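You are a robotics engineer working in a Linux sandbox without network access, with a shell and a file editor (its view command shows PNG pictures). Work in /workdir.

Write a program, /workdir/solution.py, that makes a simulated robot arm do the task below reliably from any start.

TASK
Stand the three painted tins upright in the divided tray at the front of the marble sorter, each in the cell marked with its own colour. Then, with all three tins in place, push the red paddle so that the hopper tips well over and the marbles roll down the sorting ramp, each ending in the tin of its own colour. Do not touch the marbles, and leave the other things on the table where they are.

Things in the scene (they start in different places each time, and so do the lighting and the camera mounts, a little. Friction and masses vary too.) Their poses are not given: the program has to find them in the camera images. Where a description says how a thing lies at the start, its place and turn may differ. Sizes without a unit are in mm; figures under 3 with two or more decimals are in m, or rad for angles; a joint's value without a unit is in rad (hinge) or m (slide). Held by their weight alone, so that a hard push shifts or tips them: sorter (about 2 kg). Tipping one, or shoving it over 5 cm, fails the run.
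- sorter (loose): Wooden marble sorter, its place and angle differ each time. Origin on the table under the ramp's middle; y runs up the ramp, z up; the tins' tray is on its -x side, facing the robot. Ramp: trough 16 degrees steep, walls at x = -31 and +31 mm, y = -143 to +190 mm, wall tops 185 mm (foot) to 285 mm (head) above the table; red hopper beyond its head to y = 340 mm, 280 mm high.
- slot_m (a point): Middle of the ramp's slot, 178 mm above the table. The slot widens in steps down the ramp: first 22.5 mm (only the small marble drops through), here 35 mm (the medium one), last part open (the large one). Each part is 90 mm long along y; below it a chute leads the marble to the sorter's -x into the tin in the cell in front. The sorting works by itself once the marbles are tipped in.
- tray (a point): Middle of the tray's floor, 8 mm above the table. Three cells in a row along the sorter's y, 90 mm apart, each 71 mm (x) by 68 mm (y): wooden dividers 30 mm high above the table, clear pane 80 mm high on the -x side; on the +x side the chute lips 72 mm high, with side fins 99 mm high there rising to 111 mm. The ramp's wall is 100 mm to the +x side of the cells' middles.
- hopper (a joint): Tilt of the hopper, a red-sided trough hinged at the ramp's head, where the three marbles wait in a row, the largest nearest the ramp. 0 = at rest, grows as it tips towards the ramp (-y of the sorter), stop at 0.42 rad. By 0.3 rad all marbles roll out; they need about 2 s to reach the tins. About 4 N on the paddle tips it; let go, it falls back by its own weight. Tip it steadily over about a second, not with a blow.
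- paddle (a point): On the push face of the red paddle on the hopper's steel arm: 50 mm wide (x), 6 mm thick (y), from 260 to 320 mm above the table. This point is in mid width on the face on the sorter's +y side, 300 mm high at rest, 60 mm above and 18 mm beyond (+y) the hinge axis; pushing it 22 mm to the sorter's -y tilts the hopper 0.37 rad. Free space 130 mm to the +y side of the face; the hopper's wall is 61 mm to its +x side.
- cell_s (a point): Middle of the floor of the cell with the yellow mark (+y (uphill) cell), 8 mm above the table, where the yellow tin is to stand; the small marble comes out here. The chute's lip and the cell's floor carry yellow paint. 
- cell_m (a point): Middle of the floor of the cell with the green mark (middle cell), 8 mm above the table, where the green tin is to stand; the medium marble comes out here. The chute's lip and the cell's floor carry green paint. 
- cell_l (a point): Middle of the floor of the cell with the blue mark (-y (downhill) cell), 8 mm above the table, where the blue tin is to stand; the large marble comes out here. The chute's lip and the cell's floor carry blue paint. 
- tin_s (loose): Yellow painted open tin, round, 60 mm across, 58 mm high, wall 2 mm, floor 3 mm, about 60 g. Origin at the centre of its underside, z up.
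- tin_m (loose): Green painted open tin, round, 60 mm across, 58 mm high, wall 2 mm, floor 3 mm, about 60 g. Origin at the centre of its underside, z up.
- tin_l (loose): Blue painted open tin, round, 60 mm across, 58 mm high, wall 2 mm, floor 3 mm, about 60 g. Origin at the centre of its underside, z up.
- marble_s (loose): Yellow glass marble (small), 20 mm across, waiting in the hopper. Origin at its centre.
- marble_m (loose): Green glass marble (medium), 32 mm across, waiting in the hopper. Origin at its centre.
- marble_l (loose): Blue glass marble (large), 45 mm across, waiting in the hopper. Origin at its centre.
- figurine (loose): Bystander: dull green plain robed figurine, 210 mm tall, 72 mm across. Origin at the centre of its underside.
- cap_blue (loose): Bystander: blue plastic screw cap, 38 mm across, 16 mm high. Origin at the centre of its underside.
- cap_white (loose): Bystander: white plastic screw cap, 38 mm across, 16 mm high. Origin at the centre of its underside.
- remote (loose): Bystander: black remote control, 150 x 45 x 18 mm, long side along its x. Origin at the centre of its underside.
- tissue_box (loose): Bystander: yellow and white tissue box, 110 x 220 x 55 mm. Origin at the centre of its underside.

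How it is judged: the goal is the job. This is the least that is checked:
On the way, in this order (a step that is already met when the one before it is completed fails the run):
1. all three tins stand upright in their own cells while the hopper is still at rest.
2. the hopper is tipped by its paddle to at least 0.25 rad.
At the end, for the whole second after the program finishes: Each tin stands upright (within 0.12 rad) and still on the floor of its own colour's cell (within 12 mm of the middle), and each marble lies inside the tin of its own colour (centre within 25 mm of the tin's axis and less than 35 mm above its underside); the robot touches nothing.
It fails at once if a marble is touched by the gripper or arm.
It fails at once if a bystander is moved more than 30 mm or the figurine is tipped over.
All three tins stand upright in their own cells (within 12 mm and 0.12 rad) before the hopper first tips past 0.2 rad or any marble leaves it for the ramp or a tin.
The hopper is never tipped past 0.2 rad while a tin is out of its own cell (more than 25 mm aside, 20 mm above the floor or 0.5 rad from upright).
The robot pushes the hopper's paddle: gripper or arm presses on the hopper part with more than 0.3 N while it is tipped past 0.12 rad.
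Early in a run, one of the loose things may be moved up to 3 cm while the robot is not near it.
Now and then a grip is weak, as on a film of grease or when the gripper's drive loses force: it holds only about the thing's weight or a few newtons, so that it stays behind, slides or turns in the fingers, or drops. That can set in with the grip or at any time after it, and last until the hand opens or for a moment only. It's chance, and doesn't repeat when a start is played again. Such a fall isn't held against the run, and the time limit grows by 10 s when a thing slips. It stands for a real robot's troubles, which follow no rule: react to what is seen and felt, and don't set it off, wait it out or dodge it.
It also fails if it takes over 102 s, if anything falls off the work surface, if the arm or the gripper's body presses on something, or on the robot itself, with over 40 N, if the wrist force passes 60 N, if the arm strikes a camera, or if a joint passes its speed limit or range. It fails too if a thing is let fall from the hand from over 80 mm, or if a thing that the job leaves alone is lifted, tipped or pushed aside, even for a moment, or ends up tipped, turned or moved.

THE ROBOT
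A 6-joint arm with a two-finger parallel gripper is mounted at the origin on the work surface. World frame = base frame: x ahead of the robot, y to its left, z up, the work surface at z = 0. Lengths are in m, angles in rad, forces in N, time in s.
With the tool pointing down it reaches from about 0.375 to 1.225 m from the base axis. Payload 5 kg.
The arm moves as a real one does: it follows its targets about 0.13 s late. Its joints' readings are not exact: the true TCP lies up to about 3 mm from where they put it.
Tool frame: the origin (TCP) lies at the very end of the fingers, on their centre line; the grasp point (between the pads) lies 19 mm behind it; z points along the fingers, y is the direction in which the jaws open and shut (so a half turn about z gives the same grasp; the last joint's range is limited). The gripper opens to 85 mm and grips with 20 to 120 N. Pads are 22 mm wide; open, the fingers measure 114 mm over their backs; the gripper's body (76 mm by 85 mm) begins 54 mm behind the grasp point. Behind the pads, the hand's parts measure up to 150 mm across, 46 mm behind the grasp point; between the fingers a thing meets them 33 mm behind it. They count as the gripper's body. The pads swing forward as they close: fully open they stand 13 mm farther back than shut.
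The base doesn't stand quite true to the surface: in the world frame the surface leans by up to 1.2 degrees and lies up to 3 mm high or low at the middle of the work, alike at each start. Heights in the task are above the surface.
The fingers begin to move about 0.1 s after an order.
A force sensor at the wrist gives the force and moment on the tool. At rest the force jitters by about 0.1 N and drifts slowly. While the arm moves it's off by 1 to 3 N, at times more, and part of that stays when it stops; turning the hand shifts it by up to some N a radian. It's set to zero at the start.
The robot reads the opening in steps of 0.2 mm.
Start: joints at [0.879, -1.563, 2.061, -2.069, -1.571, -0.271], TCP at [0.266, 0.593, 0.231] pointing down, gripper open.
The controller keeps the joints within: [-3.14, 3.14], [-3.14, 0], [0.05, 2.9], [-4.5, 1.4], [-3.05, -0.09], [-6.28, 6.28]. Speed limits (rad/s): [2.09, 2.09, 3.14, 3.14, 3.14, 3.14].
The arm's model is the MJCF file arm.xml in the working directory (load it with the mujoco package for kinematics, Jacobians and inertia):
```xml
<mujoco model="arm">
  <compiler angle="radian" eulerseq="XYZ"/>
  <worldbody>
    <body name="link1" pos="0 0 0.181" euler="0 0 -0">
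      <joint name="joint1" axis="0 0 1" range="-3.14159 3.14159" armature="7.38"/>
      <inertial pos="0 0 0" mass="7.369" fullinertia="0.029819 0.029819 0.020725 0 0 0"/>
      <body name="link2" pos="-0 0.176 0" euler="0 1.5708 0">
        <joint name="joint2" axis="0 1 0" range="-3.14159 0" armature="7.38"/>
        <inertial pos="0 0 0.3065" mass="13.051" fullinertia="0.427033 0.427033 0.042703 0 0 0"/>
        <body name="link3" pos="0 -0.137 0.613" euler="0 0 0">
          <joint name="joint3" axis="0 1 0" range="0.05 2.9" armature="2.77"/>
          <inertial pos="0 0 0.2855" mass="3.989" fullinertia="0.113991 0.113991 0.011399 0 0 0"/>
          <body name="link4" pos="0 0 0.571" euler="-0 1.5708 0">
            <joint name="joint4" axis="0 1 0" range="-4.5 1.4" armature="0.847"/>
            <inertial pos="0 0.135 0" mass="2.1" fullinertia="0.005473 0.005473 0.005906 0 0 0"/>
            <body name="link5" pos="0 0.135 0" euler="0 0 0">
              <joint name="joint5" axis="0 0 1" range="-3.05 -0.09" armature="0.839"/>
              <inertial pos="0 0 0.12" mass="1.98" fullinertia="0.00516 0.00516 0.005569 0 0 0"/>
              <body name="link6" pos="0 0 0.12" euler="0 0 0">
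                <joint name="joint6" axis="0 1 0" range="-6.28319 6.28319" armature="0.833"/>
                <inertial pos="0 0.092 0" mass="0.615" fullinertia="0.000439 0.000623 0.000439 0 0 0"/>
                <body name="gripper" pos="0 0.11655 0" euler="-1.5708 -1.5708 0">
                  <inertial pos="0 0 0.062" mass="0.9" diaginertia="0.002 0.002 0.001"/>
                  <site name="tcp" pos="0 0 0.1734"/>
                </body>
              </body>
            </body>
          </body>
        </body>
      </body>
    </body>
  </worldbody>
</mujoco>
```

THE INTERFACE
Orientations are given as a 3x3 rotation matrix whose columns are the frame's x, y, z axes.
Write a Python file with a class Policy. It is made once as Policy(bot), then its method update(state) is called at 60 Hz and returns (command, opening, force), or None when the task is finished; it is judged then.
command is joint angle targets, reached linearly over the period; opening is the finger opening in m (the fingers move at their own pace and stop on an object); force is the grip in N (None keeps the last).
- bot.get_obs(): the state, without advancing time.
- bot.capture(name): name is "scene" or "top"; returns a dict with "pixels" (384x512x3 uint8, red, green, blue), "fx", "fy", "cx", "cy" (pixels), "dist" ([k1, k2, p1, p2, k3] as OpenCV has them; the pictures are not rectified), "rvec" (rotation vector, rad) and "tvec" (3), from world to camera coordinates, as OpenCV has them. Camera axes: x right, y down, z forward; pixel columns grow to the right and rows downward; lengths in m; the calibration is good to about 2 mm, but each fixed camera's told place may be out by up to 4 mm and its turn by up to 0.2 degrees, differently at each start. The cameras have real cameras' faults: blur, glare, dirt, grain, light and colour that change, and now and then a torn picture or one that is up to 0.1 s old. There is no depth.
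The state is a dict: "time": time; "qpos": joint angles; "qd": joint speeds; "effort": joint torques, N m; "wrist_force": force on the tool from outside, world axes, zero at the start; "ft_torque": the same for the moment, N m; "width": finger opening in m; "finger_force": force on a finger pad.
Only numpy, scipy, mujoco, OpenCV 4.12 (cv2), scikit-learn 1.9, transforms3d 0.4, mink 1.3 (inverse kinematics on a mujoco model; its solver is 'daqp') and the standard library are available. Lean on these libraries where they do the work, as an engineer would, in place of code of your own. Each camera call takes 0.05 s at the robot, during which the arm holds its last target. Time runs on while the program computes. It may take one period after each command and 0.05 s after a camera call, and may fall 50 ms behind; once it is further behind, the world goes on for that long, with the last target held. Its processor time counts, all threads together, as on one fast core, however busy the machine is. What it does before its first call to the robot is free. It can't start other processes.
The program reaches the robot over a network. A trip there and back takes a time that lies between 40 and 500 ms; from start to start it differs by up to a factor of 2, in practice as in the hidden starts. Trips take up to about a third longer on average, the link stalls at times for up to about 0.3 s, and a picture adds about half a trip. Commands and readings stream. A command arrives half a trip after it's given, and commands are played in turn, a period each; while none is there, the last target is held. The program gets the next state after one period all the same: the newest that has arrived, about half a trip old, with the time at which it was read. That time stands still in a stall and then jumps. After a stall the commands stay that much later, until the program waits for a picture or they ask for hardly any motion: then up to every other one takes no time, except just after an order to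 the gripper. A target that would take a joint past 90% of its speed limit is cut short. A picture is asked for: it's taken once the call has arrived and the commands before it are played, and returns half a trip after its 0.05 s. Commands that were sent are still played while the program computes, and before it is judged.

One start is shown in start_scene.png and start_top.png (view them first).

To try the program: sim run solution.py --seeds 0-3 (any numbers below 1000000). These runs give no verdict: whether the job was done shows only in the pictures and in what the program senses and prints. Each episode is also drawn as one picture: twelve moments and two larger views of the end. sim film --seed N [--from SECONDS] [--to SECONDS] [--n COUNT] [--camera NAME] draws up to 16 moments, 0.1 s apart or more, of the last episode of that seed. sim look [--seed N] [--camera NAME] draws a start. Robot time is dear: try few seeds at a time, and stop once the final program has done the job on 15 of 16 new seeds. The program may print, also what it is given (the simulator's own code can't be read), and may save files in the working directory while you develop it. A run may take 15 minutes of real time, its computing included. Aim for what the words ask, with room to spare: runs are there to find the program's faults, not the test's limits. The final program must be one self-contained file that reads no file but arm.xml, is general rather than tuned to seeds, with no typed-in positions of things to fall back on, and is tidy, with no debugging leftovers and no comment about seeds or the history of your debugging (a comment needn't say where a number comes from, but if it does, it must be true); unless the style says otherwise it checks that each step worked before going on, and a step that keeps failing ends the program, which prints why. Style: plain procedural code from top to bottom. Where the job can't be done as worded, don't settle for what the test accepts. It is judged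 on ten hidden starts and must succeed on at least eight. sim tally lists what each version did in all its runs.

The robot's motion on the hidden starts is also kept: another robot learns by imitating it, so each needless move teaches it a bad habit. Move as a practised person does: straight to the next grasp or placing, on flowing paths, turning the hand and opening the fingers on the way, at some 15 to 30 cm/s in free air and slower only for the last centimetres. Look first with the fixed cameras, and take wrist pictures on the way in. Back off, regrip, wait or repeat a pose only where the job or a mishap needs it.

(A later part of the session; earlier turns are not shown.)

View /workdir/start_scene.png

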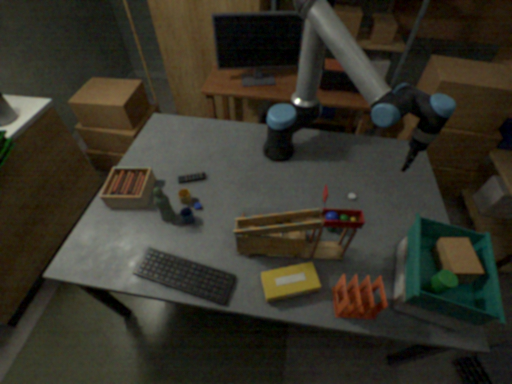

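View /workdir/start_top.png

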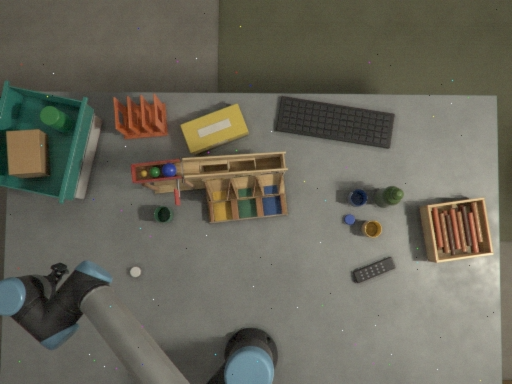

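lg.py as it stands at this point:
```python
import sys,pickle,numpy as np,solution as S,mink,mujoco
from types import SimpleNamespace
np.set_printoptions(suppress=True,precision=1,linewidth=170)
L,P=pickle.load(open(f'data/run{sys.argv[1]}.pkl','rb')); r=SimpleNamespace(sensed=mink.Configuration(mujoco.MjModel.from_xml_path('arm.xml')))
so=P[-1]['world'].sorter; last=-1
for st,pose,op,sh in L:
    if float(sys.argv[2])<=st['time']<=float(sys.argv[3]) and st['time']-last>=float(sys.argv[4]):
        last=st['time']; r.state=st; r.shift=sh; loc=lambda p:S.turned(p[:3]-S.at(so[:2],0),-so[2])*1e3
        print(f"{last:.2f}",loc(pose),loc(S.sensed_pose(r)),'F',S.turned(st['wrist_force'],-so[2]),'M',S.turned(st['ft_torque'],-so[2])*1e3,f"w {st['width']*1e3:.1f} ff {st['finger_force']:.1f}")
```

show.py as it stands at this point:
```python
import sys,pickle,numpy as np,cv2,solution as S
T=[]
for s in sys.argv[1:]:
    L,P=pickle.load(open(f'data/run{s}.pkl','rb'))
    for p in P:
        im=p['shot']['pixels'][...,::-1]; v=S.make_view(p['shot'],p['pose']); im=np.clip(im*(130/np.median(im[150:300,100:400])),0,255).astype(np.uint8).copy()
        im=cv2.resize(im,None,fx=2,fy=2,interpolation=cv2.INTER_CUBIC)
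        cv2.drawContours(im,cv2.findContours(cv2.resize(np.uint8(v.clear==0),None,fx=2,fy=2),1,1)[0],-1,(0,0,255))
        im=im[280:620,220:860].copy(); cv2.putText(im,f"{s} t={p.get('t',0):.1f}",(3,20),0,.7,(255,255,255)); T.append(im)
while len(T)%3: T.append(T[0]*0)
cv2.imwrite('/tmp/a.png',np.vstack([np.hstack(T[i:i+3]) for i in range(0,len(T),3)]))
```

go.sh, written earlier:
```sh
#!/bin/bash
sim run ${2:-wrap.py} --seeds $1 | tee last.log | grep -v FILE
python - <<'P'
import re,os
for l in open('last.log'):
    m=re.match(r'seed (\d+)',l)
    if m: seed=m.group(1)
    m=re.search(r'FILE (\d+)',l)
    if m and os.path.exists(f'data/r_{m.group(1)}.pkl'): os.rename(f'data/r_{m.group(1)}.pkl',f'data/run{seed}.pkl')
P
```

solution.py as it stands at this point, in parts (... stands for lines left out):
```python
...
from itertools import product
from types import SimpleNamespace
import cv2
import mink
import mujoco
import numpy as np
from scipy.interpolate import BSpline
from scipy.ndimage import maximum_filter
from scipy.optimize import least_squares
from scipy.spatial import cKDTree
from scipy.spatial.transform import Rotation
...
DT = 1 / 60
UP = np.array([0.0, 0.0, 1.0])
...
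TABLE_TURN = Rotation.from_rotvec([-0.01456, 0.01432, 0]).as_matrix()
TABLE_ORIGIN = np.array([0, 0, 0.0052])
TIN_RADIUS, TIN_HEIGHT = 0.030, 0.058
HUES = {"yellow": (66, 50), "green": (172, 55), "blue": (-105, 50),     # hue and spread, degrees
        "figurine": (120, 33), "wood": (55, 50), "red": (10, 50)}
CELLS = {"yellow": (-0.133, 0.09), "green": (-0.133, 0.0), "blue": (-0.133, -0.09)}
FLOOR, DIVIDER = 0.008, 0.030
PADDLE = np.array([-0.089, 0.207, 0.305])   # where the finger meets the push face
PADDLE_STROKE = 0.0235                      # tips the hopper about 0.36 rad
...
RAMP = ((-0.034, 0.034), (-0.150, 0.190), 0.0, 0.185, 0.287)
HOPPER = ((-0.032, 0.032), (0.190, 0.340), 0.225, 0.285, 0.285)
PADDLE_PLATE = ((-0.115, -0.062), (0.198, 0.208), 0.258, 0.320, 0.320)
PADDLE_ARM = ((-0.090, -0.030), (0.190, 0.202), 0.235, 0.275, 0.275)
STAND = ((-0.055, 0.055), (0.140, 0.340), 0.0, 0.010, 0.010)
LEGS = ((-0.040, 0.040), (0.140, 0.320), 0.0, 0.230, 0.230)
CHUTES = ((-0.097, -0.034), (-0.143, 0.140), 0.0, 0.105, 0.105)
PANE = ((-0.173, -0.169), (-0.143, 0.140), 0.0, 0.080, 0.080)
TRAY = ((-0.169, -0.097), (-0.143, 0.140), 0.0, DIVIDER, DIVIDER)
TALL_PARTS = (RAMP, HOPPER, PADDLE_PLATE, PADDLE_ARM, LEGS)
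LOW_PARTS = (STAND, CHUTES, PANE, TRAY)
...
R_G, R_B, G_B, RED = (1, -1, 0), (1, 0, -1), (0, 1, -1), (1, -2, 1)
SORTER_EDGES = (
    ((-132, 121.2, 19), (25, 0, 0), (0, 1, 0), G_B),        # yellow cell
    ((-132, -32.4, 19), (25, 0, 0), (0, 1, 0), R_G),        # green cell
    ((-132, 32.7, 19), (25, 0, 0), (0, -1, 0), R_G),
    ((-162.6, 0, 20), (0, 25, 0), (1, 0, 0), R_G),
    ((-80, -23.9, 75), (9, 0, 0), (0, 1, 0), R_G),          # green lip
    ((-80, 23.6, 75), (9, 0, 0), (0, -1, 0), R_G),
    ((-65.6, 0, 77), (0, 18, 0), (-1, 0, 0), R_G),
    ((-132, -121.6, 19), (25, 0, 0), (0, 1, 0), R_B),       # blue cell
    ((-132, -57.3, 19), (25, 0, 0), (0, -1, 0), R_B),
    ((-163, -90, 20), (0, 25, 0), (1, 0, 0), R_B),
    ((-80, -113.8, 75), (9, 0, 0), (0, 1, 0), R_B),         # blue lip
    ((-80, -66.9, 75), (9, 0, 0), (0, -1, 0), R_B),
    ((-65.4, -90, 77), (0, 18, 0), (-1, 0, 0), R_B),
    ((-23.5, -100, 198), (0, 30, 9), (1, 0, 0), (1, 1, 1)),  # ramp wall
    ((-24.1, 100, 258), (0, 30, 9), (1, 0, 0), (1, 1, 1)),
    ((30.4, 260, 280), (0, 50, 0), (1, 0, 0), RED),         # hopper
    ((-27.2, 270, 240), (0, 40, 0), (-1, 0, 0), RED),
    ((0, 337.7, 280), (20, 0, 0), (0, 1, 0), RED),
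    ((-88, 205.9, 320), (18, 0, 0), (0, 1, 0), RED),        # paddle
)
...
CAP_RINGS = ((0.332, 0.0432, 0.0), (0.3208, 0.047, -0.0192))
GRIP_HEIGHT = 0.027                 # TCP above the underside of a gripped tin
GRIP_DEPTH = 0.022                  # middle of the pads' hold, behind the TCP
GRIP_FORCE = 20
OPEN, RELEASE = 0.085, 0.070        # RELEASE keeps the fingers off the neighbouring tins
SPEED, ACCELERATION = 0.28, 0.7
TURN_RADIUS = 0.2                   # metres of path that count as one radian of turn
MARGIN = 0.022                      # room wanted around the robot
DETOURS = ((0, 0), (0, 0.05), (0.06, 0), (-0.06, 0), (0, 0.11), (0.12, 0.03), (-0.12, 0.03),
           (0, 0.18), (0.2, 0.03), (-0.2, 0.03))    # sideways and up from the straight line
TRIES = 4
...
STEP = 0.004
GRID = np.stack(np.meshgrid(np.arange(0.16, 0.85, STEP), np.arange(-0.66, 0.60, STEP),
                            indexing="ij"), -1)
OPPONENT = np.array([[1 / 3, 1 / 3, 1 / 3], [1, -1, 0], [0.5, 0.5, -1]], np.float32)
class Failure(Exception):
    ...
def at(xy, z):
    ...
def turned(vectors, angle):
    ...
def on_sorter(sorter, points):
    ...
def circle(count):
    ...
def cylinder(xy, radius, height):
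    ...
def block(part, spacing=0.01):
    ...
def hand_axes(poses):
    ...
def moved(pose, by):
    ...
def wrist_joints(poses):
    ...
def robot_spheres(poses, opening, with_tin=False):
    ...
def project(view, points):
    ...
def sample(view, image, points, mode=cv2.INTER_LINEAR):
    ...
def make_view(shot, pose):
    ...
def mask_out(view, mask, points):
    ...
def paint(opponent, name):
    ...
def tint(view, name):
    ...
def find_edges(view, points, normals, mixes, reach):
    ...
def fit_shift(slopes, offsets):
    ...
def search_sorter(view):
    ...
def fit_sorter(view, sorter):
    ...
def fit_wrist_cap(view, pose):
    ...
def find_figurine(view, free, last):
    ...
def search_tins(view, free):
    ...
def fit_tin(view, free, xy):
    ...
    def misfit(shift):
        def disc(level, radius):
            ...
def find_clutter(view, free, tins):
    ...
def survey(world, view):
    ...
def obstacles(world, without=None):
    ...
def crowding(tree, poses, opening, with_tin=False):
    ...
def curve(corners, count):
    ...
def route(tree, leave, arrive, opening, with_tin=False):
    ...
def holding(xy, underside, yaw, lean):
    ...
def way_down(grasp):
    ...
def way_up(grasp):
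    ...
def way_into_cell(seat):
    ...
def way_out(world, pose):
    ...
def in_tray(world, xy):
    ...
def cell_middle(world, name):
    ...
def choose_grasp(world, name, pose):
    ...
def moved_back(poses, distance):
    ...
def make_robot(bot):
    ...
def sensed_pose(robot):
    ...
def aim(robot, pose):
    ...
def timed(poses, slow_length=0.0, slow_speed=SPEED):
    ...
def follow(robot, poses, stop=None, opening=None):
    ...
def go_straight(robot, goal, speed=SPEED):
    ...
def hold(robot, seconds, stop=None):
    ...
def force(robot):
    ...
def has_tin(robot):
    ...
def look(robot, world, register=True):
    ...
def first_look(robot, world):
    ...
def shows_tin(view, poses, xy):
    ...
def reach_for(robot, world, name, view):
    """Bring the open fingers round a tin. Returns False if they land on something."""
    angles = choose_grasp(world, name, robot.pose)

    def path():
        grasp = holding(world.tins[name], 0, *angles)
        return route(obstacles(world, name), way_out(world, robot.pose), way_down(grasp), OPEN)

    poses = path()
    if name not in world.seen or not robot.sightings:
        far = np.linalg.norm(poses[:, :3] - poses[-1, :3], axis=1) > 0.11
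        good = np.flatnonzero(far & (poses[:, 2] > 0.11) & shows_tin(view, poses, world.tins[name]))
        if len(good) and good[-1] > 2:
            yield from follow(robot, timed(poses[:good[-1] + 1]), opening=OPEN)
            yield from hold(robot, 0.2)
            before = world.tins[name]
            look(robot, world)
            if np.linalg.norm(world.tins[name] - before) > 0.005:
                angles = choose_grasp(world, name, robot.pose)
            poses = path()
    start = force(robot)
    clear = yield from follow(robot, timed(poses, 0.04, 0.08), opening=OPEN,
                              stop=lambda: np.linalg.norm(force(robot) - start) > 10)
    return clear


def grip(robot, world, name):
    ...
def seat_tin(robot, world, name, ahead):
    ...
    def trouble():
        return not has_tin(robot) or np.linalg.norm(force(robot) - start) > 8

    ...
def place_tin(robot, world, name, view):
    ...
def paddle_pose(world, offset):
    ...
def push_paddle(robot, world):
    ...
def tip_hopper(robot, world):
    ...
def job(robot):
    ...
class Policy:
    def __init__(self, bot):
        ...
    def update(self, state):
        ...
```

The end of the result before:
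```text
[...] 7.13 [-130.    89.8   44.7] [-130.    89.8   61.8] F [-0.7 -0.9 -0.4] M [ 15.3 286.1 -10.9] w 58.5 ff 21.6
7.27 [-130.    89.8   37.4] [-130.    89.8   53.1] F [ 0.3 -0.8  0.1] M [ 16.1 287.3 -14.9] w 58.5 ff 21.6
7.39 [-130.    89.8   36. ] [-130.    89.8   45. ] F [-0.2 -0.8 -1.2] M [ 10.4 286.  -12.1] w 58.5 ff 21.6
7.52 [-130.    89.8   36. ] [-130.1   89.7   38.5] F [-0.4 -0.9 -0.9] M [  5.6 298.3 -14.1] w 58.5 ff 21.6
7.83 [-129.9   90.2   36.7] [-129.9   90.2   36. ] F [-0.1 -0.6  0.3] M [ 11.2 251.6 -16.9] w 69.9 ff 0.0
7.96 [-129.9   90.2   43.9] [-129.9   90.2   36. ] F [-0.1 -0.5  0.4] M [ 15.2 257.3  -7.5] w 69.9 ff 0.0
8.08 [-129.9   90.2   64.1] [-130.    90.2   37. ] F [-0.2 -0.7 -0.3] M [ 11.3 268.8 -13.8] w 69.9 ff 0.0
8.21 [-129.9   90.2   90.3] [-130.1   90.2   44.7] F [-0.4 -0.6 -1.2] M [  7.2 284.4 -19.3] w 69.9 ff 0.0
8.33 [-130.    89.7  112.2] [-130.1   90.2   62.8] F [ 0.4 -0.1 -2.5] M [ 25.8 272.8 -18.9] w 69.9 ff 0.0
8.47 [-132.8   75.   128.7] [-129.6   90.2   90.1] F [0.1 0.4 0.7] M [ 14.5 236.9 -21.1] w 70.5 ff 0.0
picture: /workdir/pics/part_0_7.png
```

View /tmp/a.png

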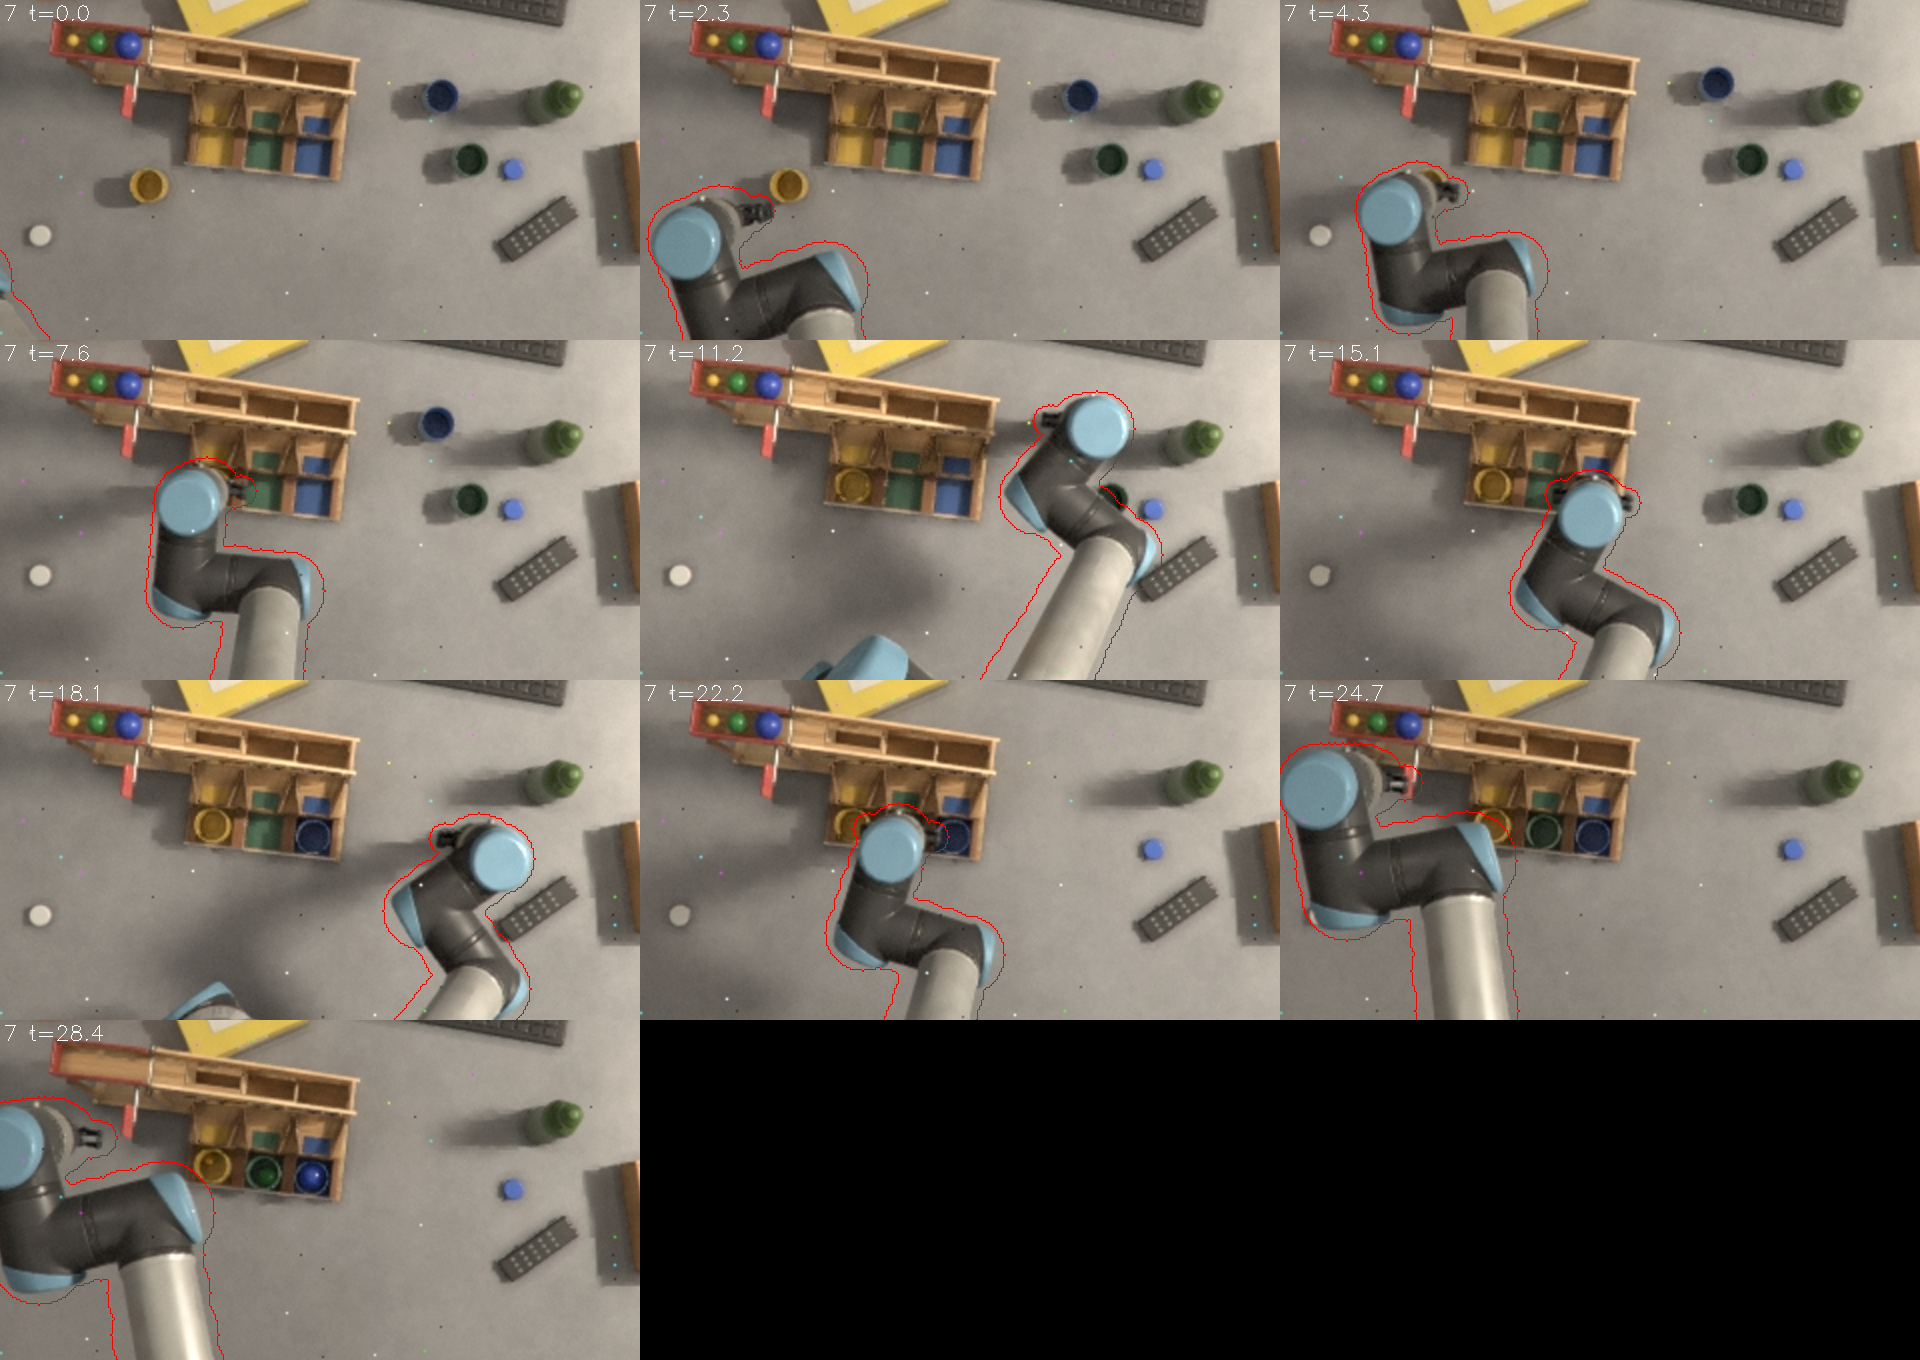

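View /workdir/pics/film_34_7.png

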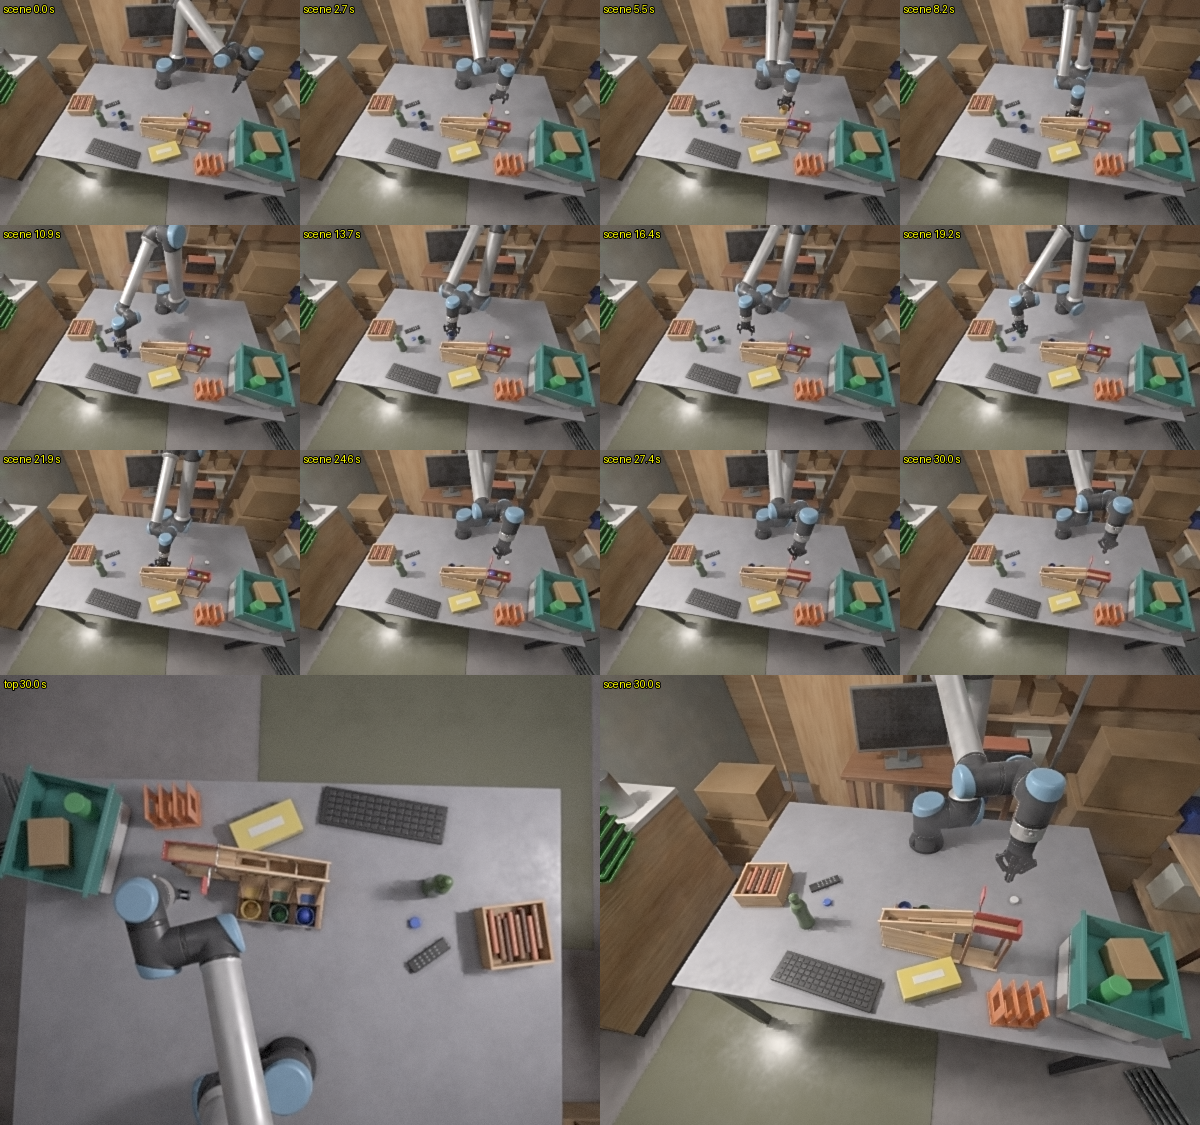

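```bash
cd /workdir; cat wrap.py > exp.py; cat >> exp.py <<'E'
_seat=S.seat_tin
def mom(r): return S.TABLE_TURN.T@r.state['ft_torque']
def seat(robot,world,name,ahead):
    r=yield from _seat(robot,world,name,ahead)
    if r!='seated': return r
    home=S.moved(robot.pose,.004*S.UP); yield from S.go_straight(robot,home); out=[]
    for d in [(0,1,0),(0,-1,0),(1,0,0),(-1,0,0)]:
        d=S.turned(d,world.sorter[2]); yield from S.go_straight(robot,S.moved(home,d*.001)); yield from S.hold(robot,.4); m0=mom(robot)
        for i in range(200):
            if np.linalg.norm(mom(robot)-m0)>.15: break
            S.aim(robot,S.moved(robot.pose,d*.003/60)); yield
        out.append((S.sensed_pose(robot)-home)[:3]@d*1e3); S.aim(robot,S.moved(robot.pose,-d*.001)); yield
    print('WALLS',name,np.array(out),'centre y,x',round((out[0]-out[1])/2,1),round((out[2]-out[3])/2,1))
    yield from S.go_straight(robot,home); yield from S.hold(robot,.4); f0=S.force(robot); hit=None; pk=0
    for i in range(int(60*(.011 if len(world.placed)==2 else .008)/.006)):
        f=(S.force(robot)-f0)[2]; pk=max(pk,f)
        if f>2 and hit is None: hit=S.sensed_pose(robot)[2]*1e3
        if hit is not None and len(world.placed)<2 or f>40: break
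        S.aim(robot,S.moved(robot.pose,-S.UP*.006/60)); yield
    print('FLOOR',hit,'peak',pk,robot.state['time'])
    return r
S.seat_tin=seat
def push(robot,world):
    d=S.turned((0,-1,0),world.sorter[2]); yield from S.go_straight(robot,S.paddle_pose(world,(0,.02,0))); yield from S.hold(robot,.3); f0=S.force(robot); print('PUSH',robot.state['time'])
    while (robot.pose-S.paddle_pose(world,(0,0,0)))[:3]@d<.022 and (f0-S.force(robot))@d<7.5:
        S.aim(robot,S.moved(robot.pose,d*.012/60)); yield
    S.aim(robot,S.moved(robot.pose,-d*.001)); yield
    S.aim(robot,S.moved(robot.pose,-d*.001)); yield
    return True
S.push_paddle=push
E
./go.sh 14 exp.py
```

```text
seed 14: ran (19.06 s, 0.13 s of it while the program computed)
  peaks (forces smoothed over 0.04 s; joint_speed as a share of its limit): {'wrist_N': 25.49, 'joint_speed': 0.36}
  printed:
    t=0.0 cpu=0.22 cap None dS None {'blue': [0.565, -0.383], 'yellow': [0.471, -0.248], 'green': [0.499, 0.231]}
    t=2.4 cpu=0.10 cap [-4.5  2.6] dS [-0.1  0.1  0.6] {'blue': [-0.2, -0.1], 'yellow': [-0.2, 0.1], 'green': [-0.2, -0.1]}
      4.0 reach_for ['green'] -> True w 84.9 ff 0.0 ang [0.11, 0.33]
    t=4.3 cpu=0.08 cap [-4.2  3.1] dS [ 0.1 -0.2  0.1] {'blue': [-14.3, 5.0], 'yellow': [-0.0, -0.1]}
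      4.5 grip ['green'] -> -0.00732941290147013 w 60.2 ff 20.9 ang [0.11, 0.33]
      7.6 seat_tin ['green'] -> seated w 60.2 ff 21.8 ang [0.11, 0.33]
    WALLS green [2.7 4.4 4.9 6.3] centre y,x -0.9 -0.7
    FLOOR 35.23952373544655 peak 2.5876119503839963 17.225
    t=17.5 cpu=0.08 cap [-2.7  3.1] dS [0.1 0.4 0.9] {'blue': [-0.2, -0.1], 'yellow': [0.1, -0.0]}
      17.7 reach_for ['yellow'] -> False w 69.9 ff 0.0 ang [0.11, 0.33]
    Stopped: fingers blocked.
seed 14 drawn, picture: /workdir/pics/film_35_14.png
1 run
```

```bash
cd /workdir; sed -i 's/np.linalg.norm(force(robot) - start) > 10/np.linalg.norm(force(robot)) > 12/' solution.py; sed -i "s/^    print('FLOOR'.*/&\n    yield from S.go_straight(robot,S.moved(robot.pose,.001*S.UP)); yield from S.hold(robot,.3)/" exp.py; ./go.sh 16 exp.py
```

```text
seed 16: ran (6.82 s, 0.17 s of it while the program computed)
  peaks (forces smoothed over 0.04 s; joint_speed as a share of its limit): {'wrist_N': 6.28, 'joint_speed': 0.37}
  printed:
    t=0.0 cpu=0.22 cap None dS None {'yellow': [0.612, -0.275], 'blue': [0.334, -0.392], 'green': [0.321, 0.308]}
    t=2.0 cpu=0.07 cap [-2.7 -4.2] dS [0.  0.3 0.6] {'yellow': [-0.1, -0.1], 'blue': [0.2, 0.2], 'green': [0.4, 0.2]}
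      3.8 reach_for ['green'] -> True w 84.9 ff 0.0 ang [-0.05, 0.14]
    t=4.0 cpu=0.09 cap [-2.9 -5. ] dS [ 0.2 -0.2  0.2] {'yellow': [-19.5, 21.6], 'blue': [-0.0, -0.1]}
      4.3 grip ['green'] -> -0.002990859791642799 w 60.4 ff 20.6 ang [-0.05, 0.14]
      5.4 seat_tin ['green'] -> blocked w 60.4 ff 21.8 ang [-0.05, 0.14]
    Stopped: blocked.
seed 16 drawn, picture: /workdir/pics/film_36_16.png
1 run
```

```bash
cd /workdir; sed -i 's/np.linalg.norm(force(robot) - start) > 8/np.linalg.norm(force(robot)) > 9/' solution.py; ./go.sh 16 exp.py
```

```text
seed 16: ran (24.36 s, 0.28 s of it while the program computed)
  peaks (forces smoothed over 0.04 s; joint_speed as a share of its limit): {'wrist_N': 26.92, 'joint_speed': 0.48}
  printed:
    t=0.0 cpu=0.20 cap None dS None {'blue': [0.334, -0.392], 'green': [0.321, 0.308], 'yellow': [0.612, -0.275]}
    t=2.0 cpu=0.07 cap [-2.8 -4. ] dS [0.2 0.3 1.1] {'blue': [0.1, 0.1], 'green': [-0.3, -0.2], 'yellow': [0.1, 0.2]}
      3.8 reach_for ['green'] -> True w 84.9 ff 0.0 ang [-0.05, 0.14]
    t=4.0 cpu=0.07 cap [-2.4 -4.3] dS [-0.1 -0.2  0. ] {'blue': [0.1, -0.1], 'yellow': [-19.5, 21.4]}
      4.3 grip ['green'] -> -0.003269673940732896 w 60.4 ff 20.6 ang [-0.05, 0.14]
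      7.9 seat_tin ['green'] -> seated w 60.4 ff 21.8 ang [-0.05, 0.14]
    WALLS green [2.4 4.4 6.5 4.8] centre y,x -1.0 0.9
    FLOOR 35.5542317973224 peak 2.501169834185972 17.7417
    t=18.4 cpu=0.06 cap [-2.2 -2.9] dS [0.4 0.3 1.8] {'blue': [-0.2, -0.1], 'yellow': [0.0, -0.1]}
      21.8 reach_for ['yellow'] -> True w 84.9 ff 0.0 ang [1.52, 0.42]
    t=22.0 cpu=0.05 cap None dS [-0.2 -0.1 -3.2] {}
      22.3 grip ['yellow'] -> -0.00897072996731055 w 60.0 ff 21.1 ang [1.52, 0.42]
      22.9 seat_tin ['yellow'] -> lost w 52.6 ff 0.0 ang [1.5, 0.42]
    Stopped: lost.
seed 16 drawn, picture: /workdir/pics/film_37_16.png
1 run
```

```bash
cd /workdir; python lg.py 16 21.5 23 .01; python show.py 16; sim film --seed 16 --from 21 --to 24.3 --n 12 --camera scene
```

View /tmp/a.png

```text
21.50 [   6.7 -178.3   39.2] [   6.7 -187.6   60.1] F [-1.  -0.5 -1.2] M [-810.8  -51.9   10.2] w 84.9 ff 0.0
21.52 [   6.7 -177.7   38. ] [   6.6 -186.7   58.1] F [-0.7 -0.8  0. ] M [-807.   -63.1   12.3] w 84.9 ff 0.0
21.54 [   6.7 -177.2   36.8] [   6.6 -186.2   56.8] F [-0.9 -0.7 -1.3] M [-803.6  -42.    14.7] w 84.9 ff 0.0
21.57 [   6.7 -176.1   34.3] [   6.7 -185.    54.3] F [-0.9  1.2 -1.6] M [-793.6  -22.1   19.2] w 84.9 ff 0.0
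21.59 [   6.7 -175.6   33.1] [   6.7 -184.4   53. ] F [ 0.2  0.9 -0.7] M [-797.4  -43.9   16.4] w 84.9 ff 0.0
21.62 [   6.6 -174.5   30.7] [   6.7 -183.7   51.2] F [ 0.3  0.9 -0.1] M [-796.6  -40.5   12.3] w 84.9 ff 0.0
21.64 [   6.6 -174.    29.7] [   6.7 -182.8   49.4] F [ 1.   1.  -0.3] M [-802.8  -44.3   21.9] w 84.9 ff 0.0
21.66 [   6.6 -173.7   28.8] [   6.7 -182.3   48.1] F [0.7 1.5 0.2] M [-798.3  -45.8    9. ] w 84.9 ff 0.0
21.68 [   6.6 -173.3   28.1] [   6.7 -181.7   46.9] F [0.4 1.6 0.2] M [-791.6  -47.1   19.7] w 84.9 ff 0.0
21.69 [   6.6 -173.2   27.8] [   6.7 -181.2   45.7] F [-0.1  1.5  0.5] M [-796.6  -49.3   15.1] w 84.9 ff 0.0
21.71 [   6.6 -173.1   27.5] [   6.7 -180.7   44.5] F [-0.   0.8  0.5] M [-790.5  -32.4   25.3] w 84.9 ff 0.0
21.73 [   6.6 -172.9   27.2] [   6.7 -180.1   43.2] F [0.6 0.4 0.8] M [-786.3  -32.5   10.6] w 84.9 ff 0.0
21.74 [   6.6 -172.8   27. ] [   6.7 -179.6   42. ] F [0.4 0.1 0.2] M [-795.9  -33.6   20.9] w 84.9 ff 0.0
21.76 [   6.6 -172.8   27. ] [   6.7 -179.    40.8] F [0.8 0.  0.1] M [-793.2  -40.7   13.6] w 84.9 ff 0.0
21.77 [   6.6 -172.8   27. ] [   6.7 -178.5   39.6] F [ 1.2 -0.3  0.4] M [-798.9  -35.5    9.1] w 84.9 ff 0.0
21.81 [   6.6 -172.8   27. ] [   6.7 -177.4   37.1] F [ 0.4  1.1 -0.1] M [-806.1  -32.4   17.4] w 84.9 ff 0.0
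21.82 [   6.6 -172.8   27. ] [   6.7 -176.9   35.9] F [-0.5  1.3  0.5] M [-816.2  -30.     8.2] w 84.9 ff 0.0
21.84 [   6.6 -172.8   27. ] [   6.7 -176.3   34.8] F [-0.5  1.8 -0. ] M [-802.6  -29.3   10.5] w 84.9 ff 0.0
21.86 [   6.6 -172.8   27. ] [   6.7 -175.8   33.6] F [-0.4  1.8  0. ] M [-790.9  -48.2   19.1] w 84.9 ff 0.0
21.88 [   6.6 -172.8   27. ] [   6.6 -175.3   32.6] F [0.2 2.1 0.3] M [-784.   -46.9   21.1] w 84.9 ff 0.0
21.89 [   6.6 -172.8   27. ] [   6.6 -174.9   31.6] F [-0.4  1.4 -0.5] M [-802.2  -29.1   19.5] w 84.9 ff 0.0
21.91 [   6.6 -172.8   27. ] [   6.6 -174.5   30.7] F [-0.   1.1 -0.5] M [-794.6  -34.7   17. ] w 84.9 ff 0.0
21.93 [   6.6 -172.8   27. ] [   6.5 -174.1   30. ] F [ 0.4  0.9 -0.7] M [-797.6  -34.3   25.5] w 84.9 ff 0.0
21.94 [   6.6 -172.8   27. ] [   6.5 -173.8   29.3] F [ 0.1  0.4 -0.6] M [-805.5  -35.3   25.1] w 84.9 ff 0.0
21.96 [   6.6 -172.8   27. ] [   6.5 -173.5   28.8] F [-0.1  0.1 -0.5] M [-802.   -24.    14.7] w 84.9 ff 0.0
21.98 [   6.6 -172.8   27. ] [   6.5 -173.4   28.3] F [-0.6  0.3 -1. ] M [-800.2  -17.1   15.5] w 84.9 ff 0.0
21.99 [   6.6 -172.8   27. ] [   6.5 -173.2   28. ] F [-0.4  0.2 -0.9] M [-804.4  -29.2   13.2] w 84.9 ff 0.0
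22.01 [   6.6 -172.8   27. ] [   6.5 -173.1   27.7] F [-0.4  0.4 -0.8] M [-807.5  -29.6   11.3] w 83.6 ff 0.0
22.27 [   6.6 -172.8   27.3] [   6.8 -173.    27.2] F [-0.7  0.5  4.2] M [-294.4  129.6   66.5] w 60.0 ff 21.1
22.36 [   6.6 -172.8   27.5] [   6.8 -173.    27.2] F [-0.5  0.5  3.9] M [-284.1  133.3   64.7] w 60.0 ff 21.1
22.38 [   6.6 -172.9   28.6] [   6.8 -172.9   27.2] F [-0.  -0.4  0.7] M [-832.9  -64.   125.4] w 59.5 ff 18.2
22.40 [   6.6 -172.9   29.4] [   6.8 -172.9   27.2] F [-1.3 -0.3 -1.2] M [-922.6   84.1  266.4] w 58.3 ff 17.3
22.43 [   6.6 -173.    30.5] [   6.7 -172.9   27.1] F [-0.2  0.1  0.8] M [-742.3 -103.9   -6.5] w 58.3 ff 15.7
22.44 [   6.6 -173.1   31.8] [   6.7 -172.9   27.1] F [-0.4 -0.1  1.2] M [-712.4  -47.8   17.2] w 58.3 ff 15.7
22.46 [   6.6 -173.3   33.2] [   6.7 -172.9   27.1] F [ 0.1  0.2 -0.1] M [-833.5  -70.4    2.8] w 58.3 ff 12.4
22.48 [   6.6 -173.8   36.7] [   6.7 -172.9   27.1] F [ 0.1 -0.   0.1] M [-786.   -99.7    2.4] w 58.3 ff 6.3
22.51 [   6.6 -174.3   38.7] [   6.7 -172.9   27.1] F [ 0.1 -0.1  0.2] M [-789.7 -101.6   -3.7] w 58.3 ff 4.9
22.52 [   6.6 -174.8   40.9] [   6.7 -172.9   27.1] F [ 0.3  0.1 -0.2] M [-810.2  -99.    -5.7] w 58.3 ff 4.7
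22.54 [   6.7 -175.4   43.2] [   6.7 -172.9   27.1] F [ 0.1  0.1 -1. ] M [-852.8  -62.6    1.6] w 58.3 ff 4.5
22.56 [   6.7 -176.2   45.7] [   6.7 -172.8   27.2] F [ 0.  -0.  -1.3] M [-873.7  -46.2    5.8] w 58.3 ff 4.4
22.57 [   6.7 -177.    48.4] [   6.6 -172.8   27.2] F [ 0.1  0.4 -1. ] M [-874.7  -46.3    8.6] w 58.3 ff 4.3
22.61 [   6.7 -179.2   54.2] [   6.6 -172.8   27.7] F [-0.1  0.5 -1.8] M [-887.5  -51.4    7.2] w 58.3 ff 4.3
22.64 [   6.7 -181.9   60.7] [   6.5 -172.8   28.7] F [ 0.   0.6 -2.1] M [-874.8  -51.8   12.8] w 58.3 ff 4.1
22.66 [   6.7 -183.5   64.1] [   6.5 -172.9   29.4] F [-0.7  0.7 -2.2] M [-873.7  -48.3   15.9] w 58.3 ff 4.1
22.68 [   6.7 -185.2   67.7] [   6.4 -173.    30.3] F [-0.4  0.4 -1.3] M [-863.   -52.3   20.4] w 58.3 ff 3.9
22.69 [   6.7 -187.1   71.5] [   6.4 -173.1   31.4] F [ 0.2  0.2 -0.9] M [-848.2  -63.4   13.2] w 58.3 ff 3.8
22.71 [   6.7 -189.1   75.2] [   6.4 -173.2   32.6] F [-0.   0.7 -0.7] M [-833.3  -50.6   20.5] w 58.3 ff 3.7
22.74 [   6.7 -193.    82.2] [   6.4 -173.8   35.6] F [-0.3  1.3 -0.9] M [-812.3  -40.    16.6] w 58.3 ff 3.3
22.76 [   6.6 -194.8   85.5] [   6.4 -174.1   37.3] F [ 0.3  1.1 -1.7] M [-794.2  -37.5   17.6] w 58.3 ff 3.1
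22.79 [   5.6 -198.2   91.6] [   6.4 -175.1   41.4] F [ 0.3  1.7 -0.7] M [-781.   -49.6   25.5] w 58.3 ff 2.7
22.81 [   4.8 -199.7   94.6] [   6.4 -175.8   43.6] F [ 0.9  1.  -0. ] M [-783.5  -35.3   20.3] w 58.3 ff 2.5
22.82 [   2.2 -202.6  100.3] [   6.4 -176.6   46. ] F [ 1.1  1.5 -1.7] M [-777.8  -26.    24.7] w 58.3 ff 2.2
22.86 [   0.6 -204.   103.2] [   6.4 -178.5   51.4] F [ 2.4  0.8 -2.4] M [-762.7  -45.    21.2] w 58.3 ff 3.0
22.88 [  -1.4 -205.2  105.9] [   6.5 -179.7   54.3] F [ 1.7  0.9 -0.9] M [-776.5  -40.2   11.3] w 58.1 ff 3.4
22.89 [  -3.6 -206.4  108.7] [   6.5 -181.    57.4] F [ 1.6  1.2 -0.9] M [-765.9  -33.4    5.2] w 57.6 ff 2.7
22.91 [  -6.2 -207.6  111.4] [   6.5 -182.4   60.6] F [ 1.9  1.3 -0.4] M [-758.2  -42.9    7.7] w 55.1 ff 0.0
22.93 [  -6.2 -207.6  111.4] [   6.6 -183.9   63.9] F [1.7 1.  0.5] M [-759.3  -42.1   21.8] w 52.6 ff 0.0
picture: /workdir/pics/part_1_16.png
```

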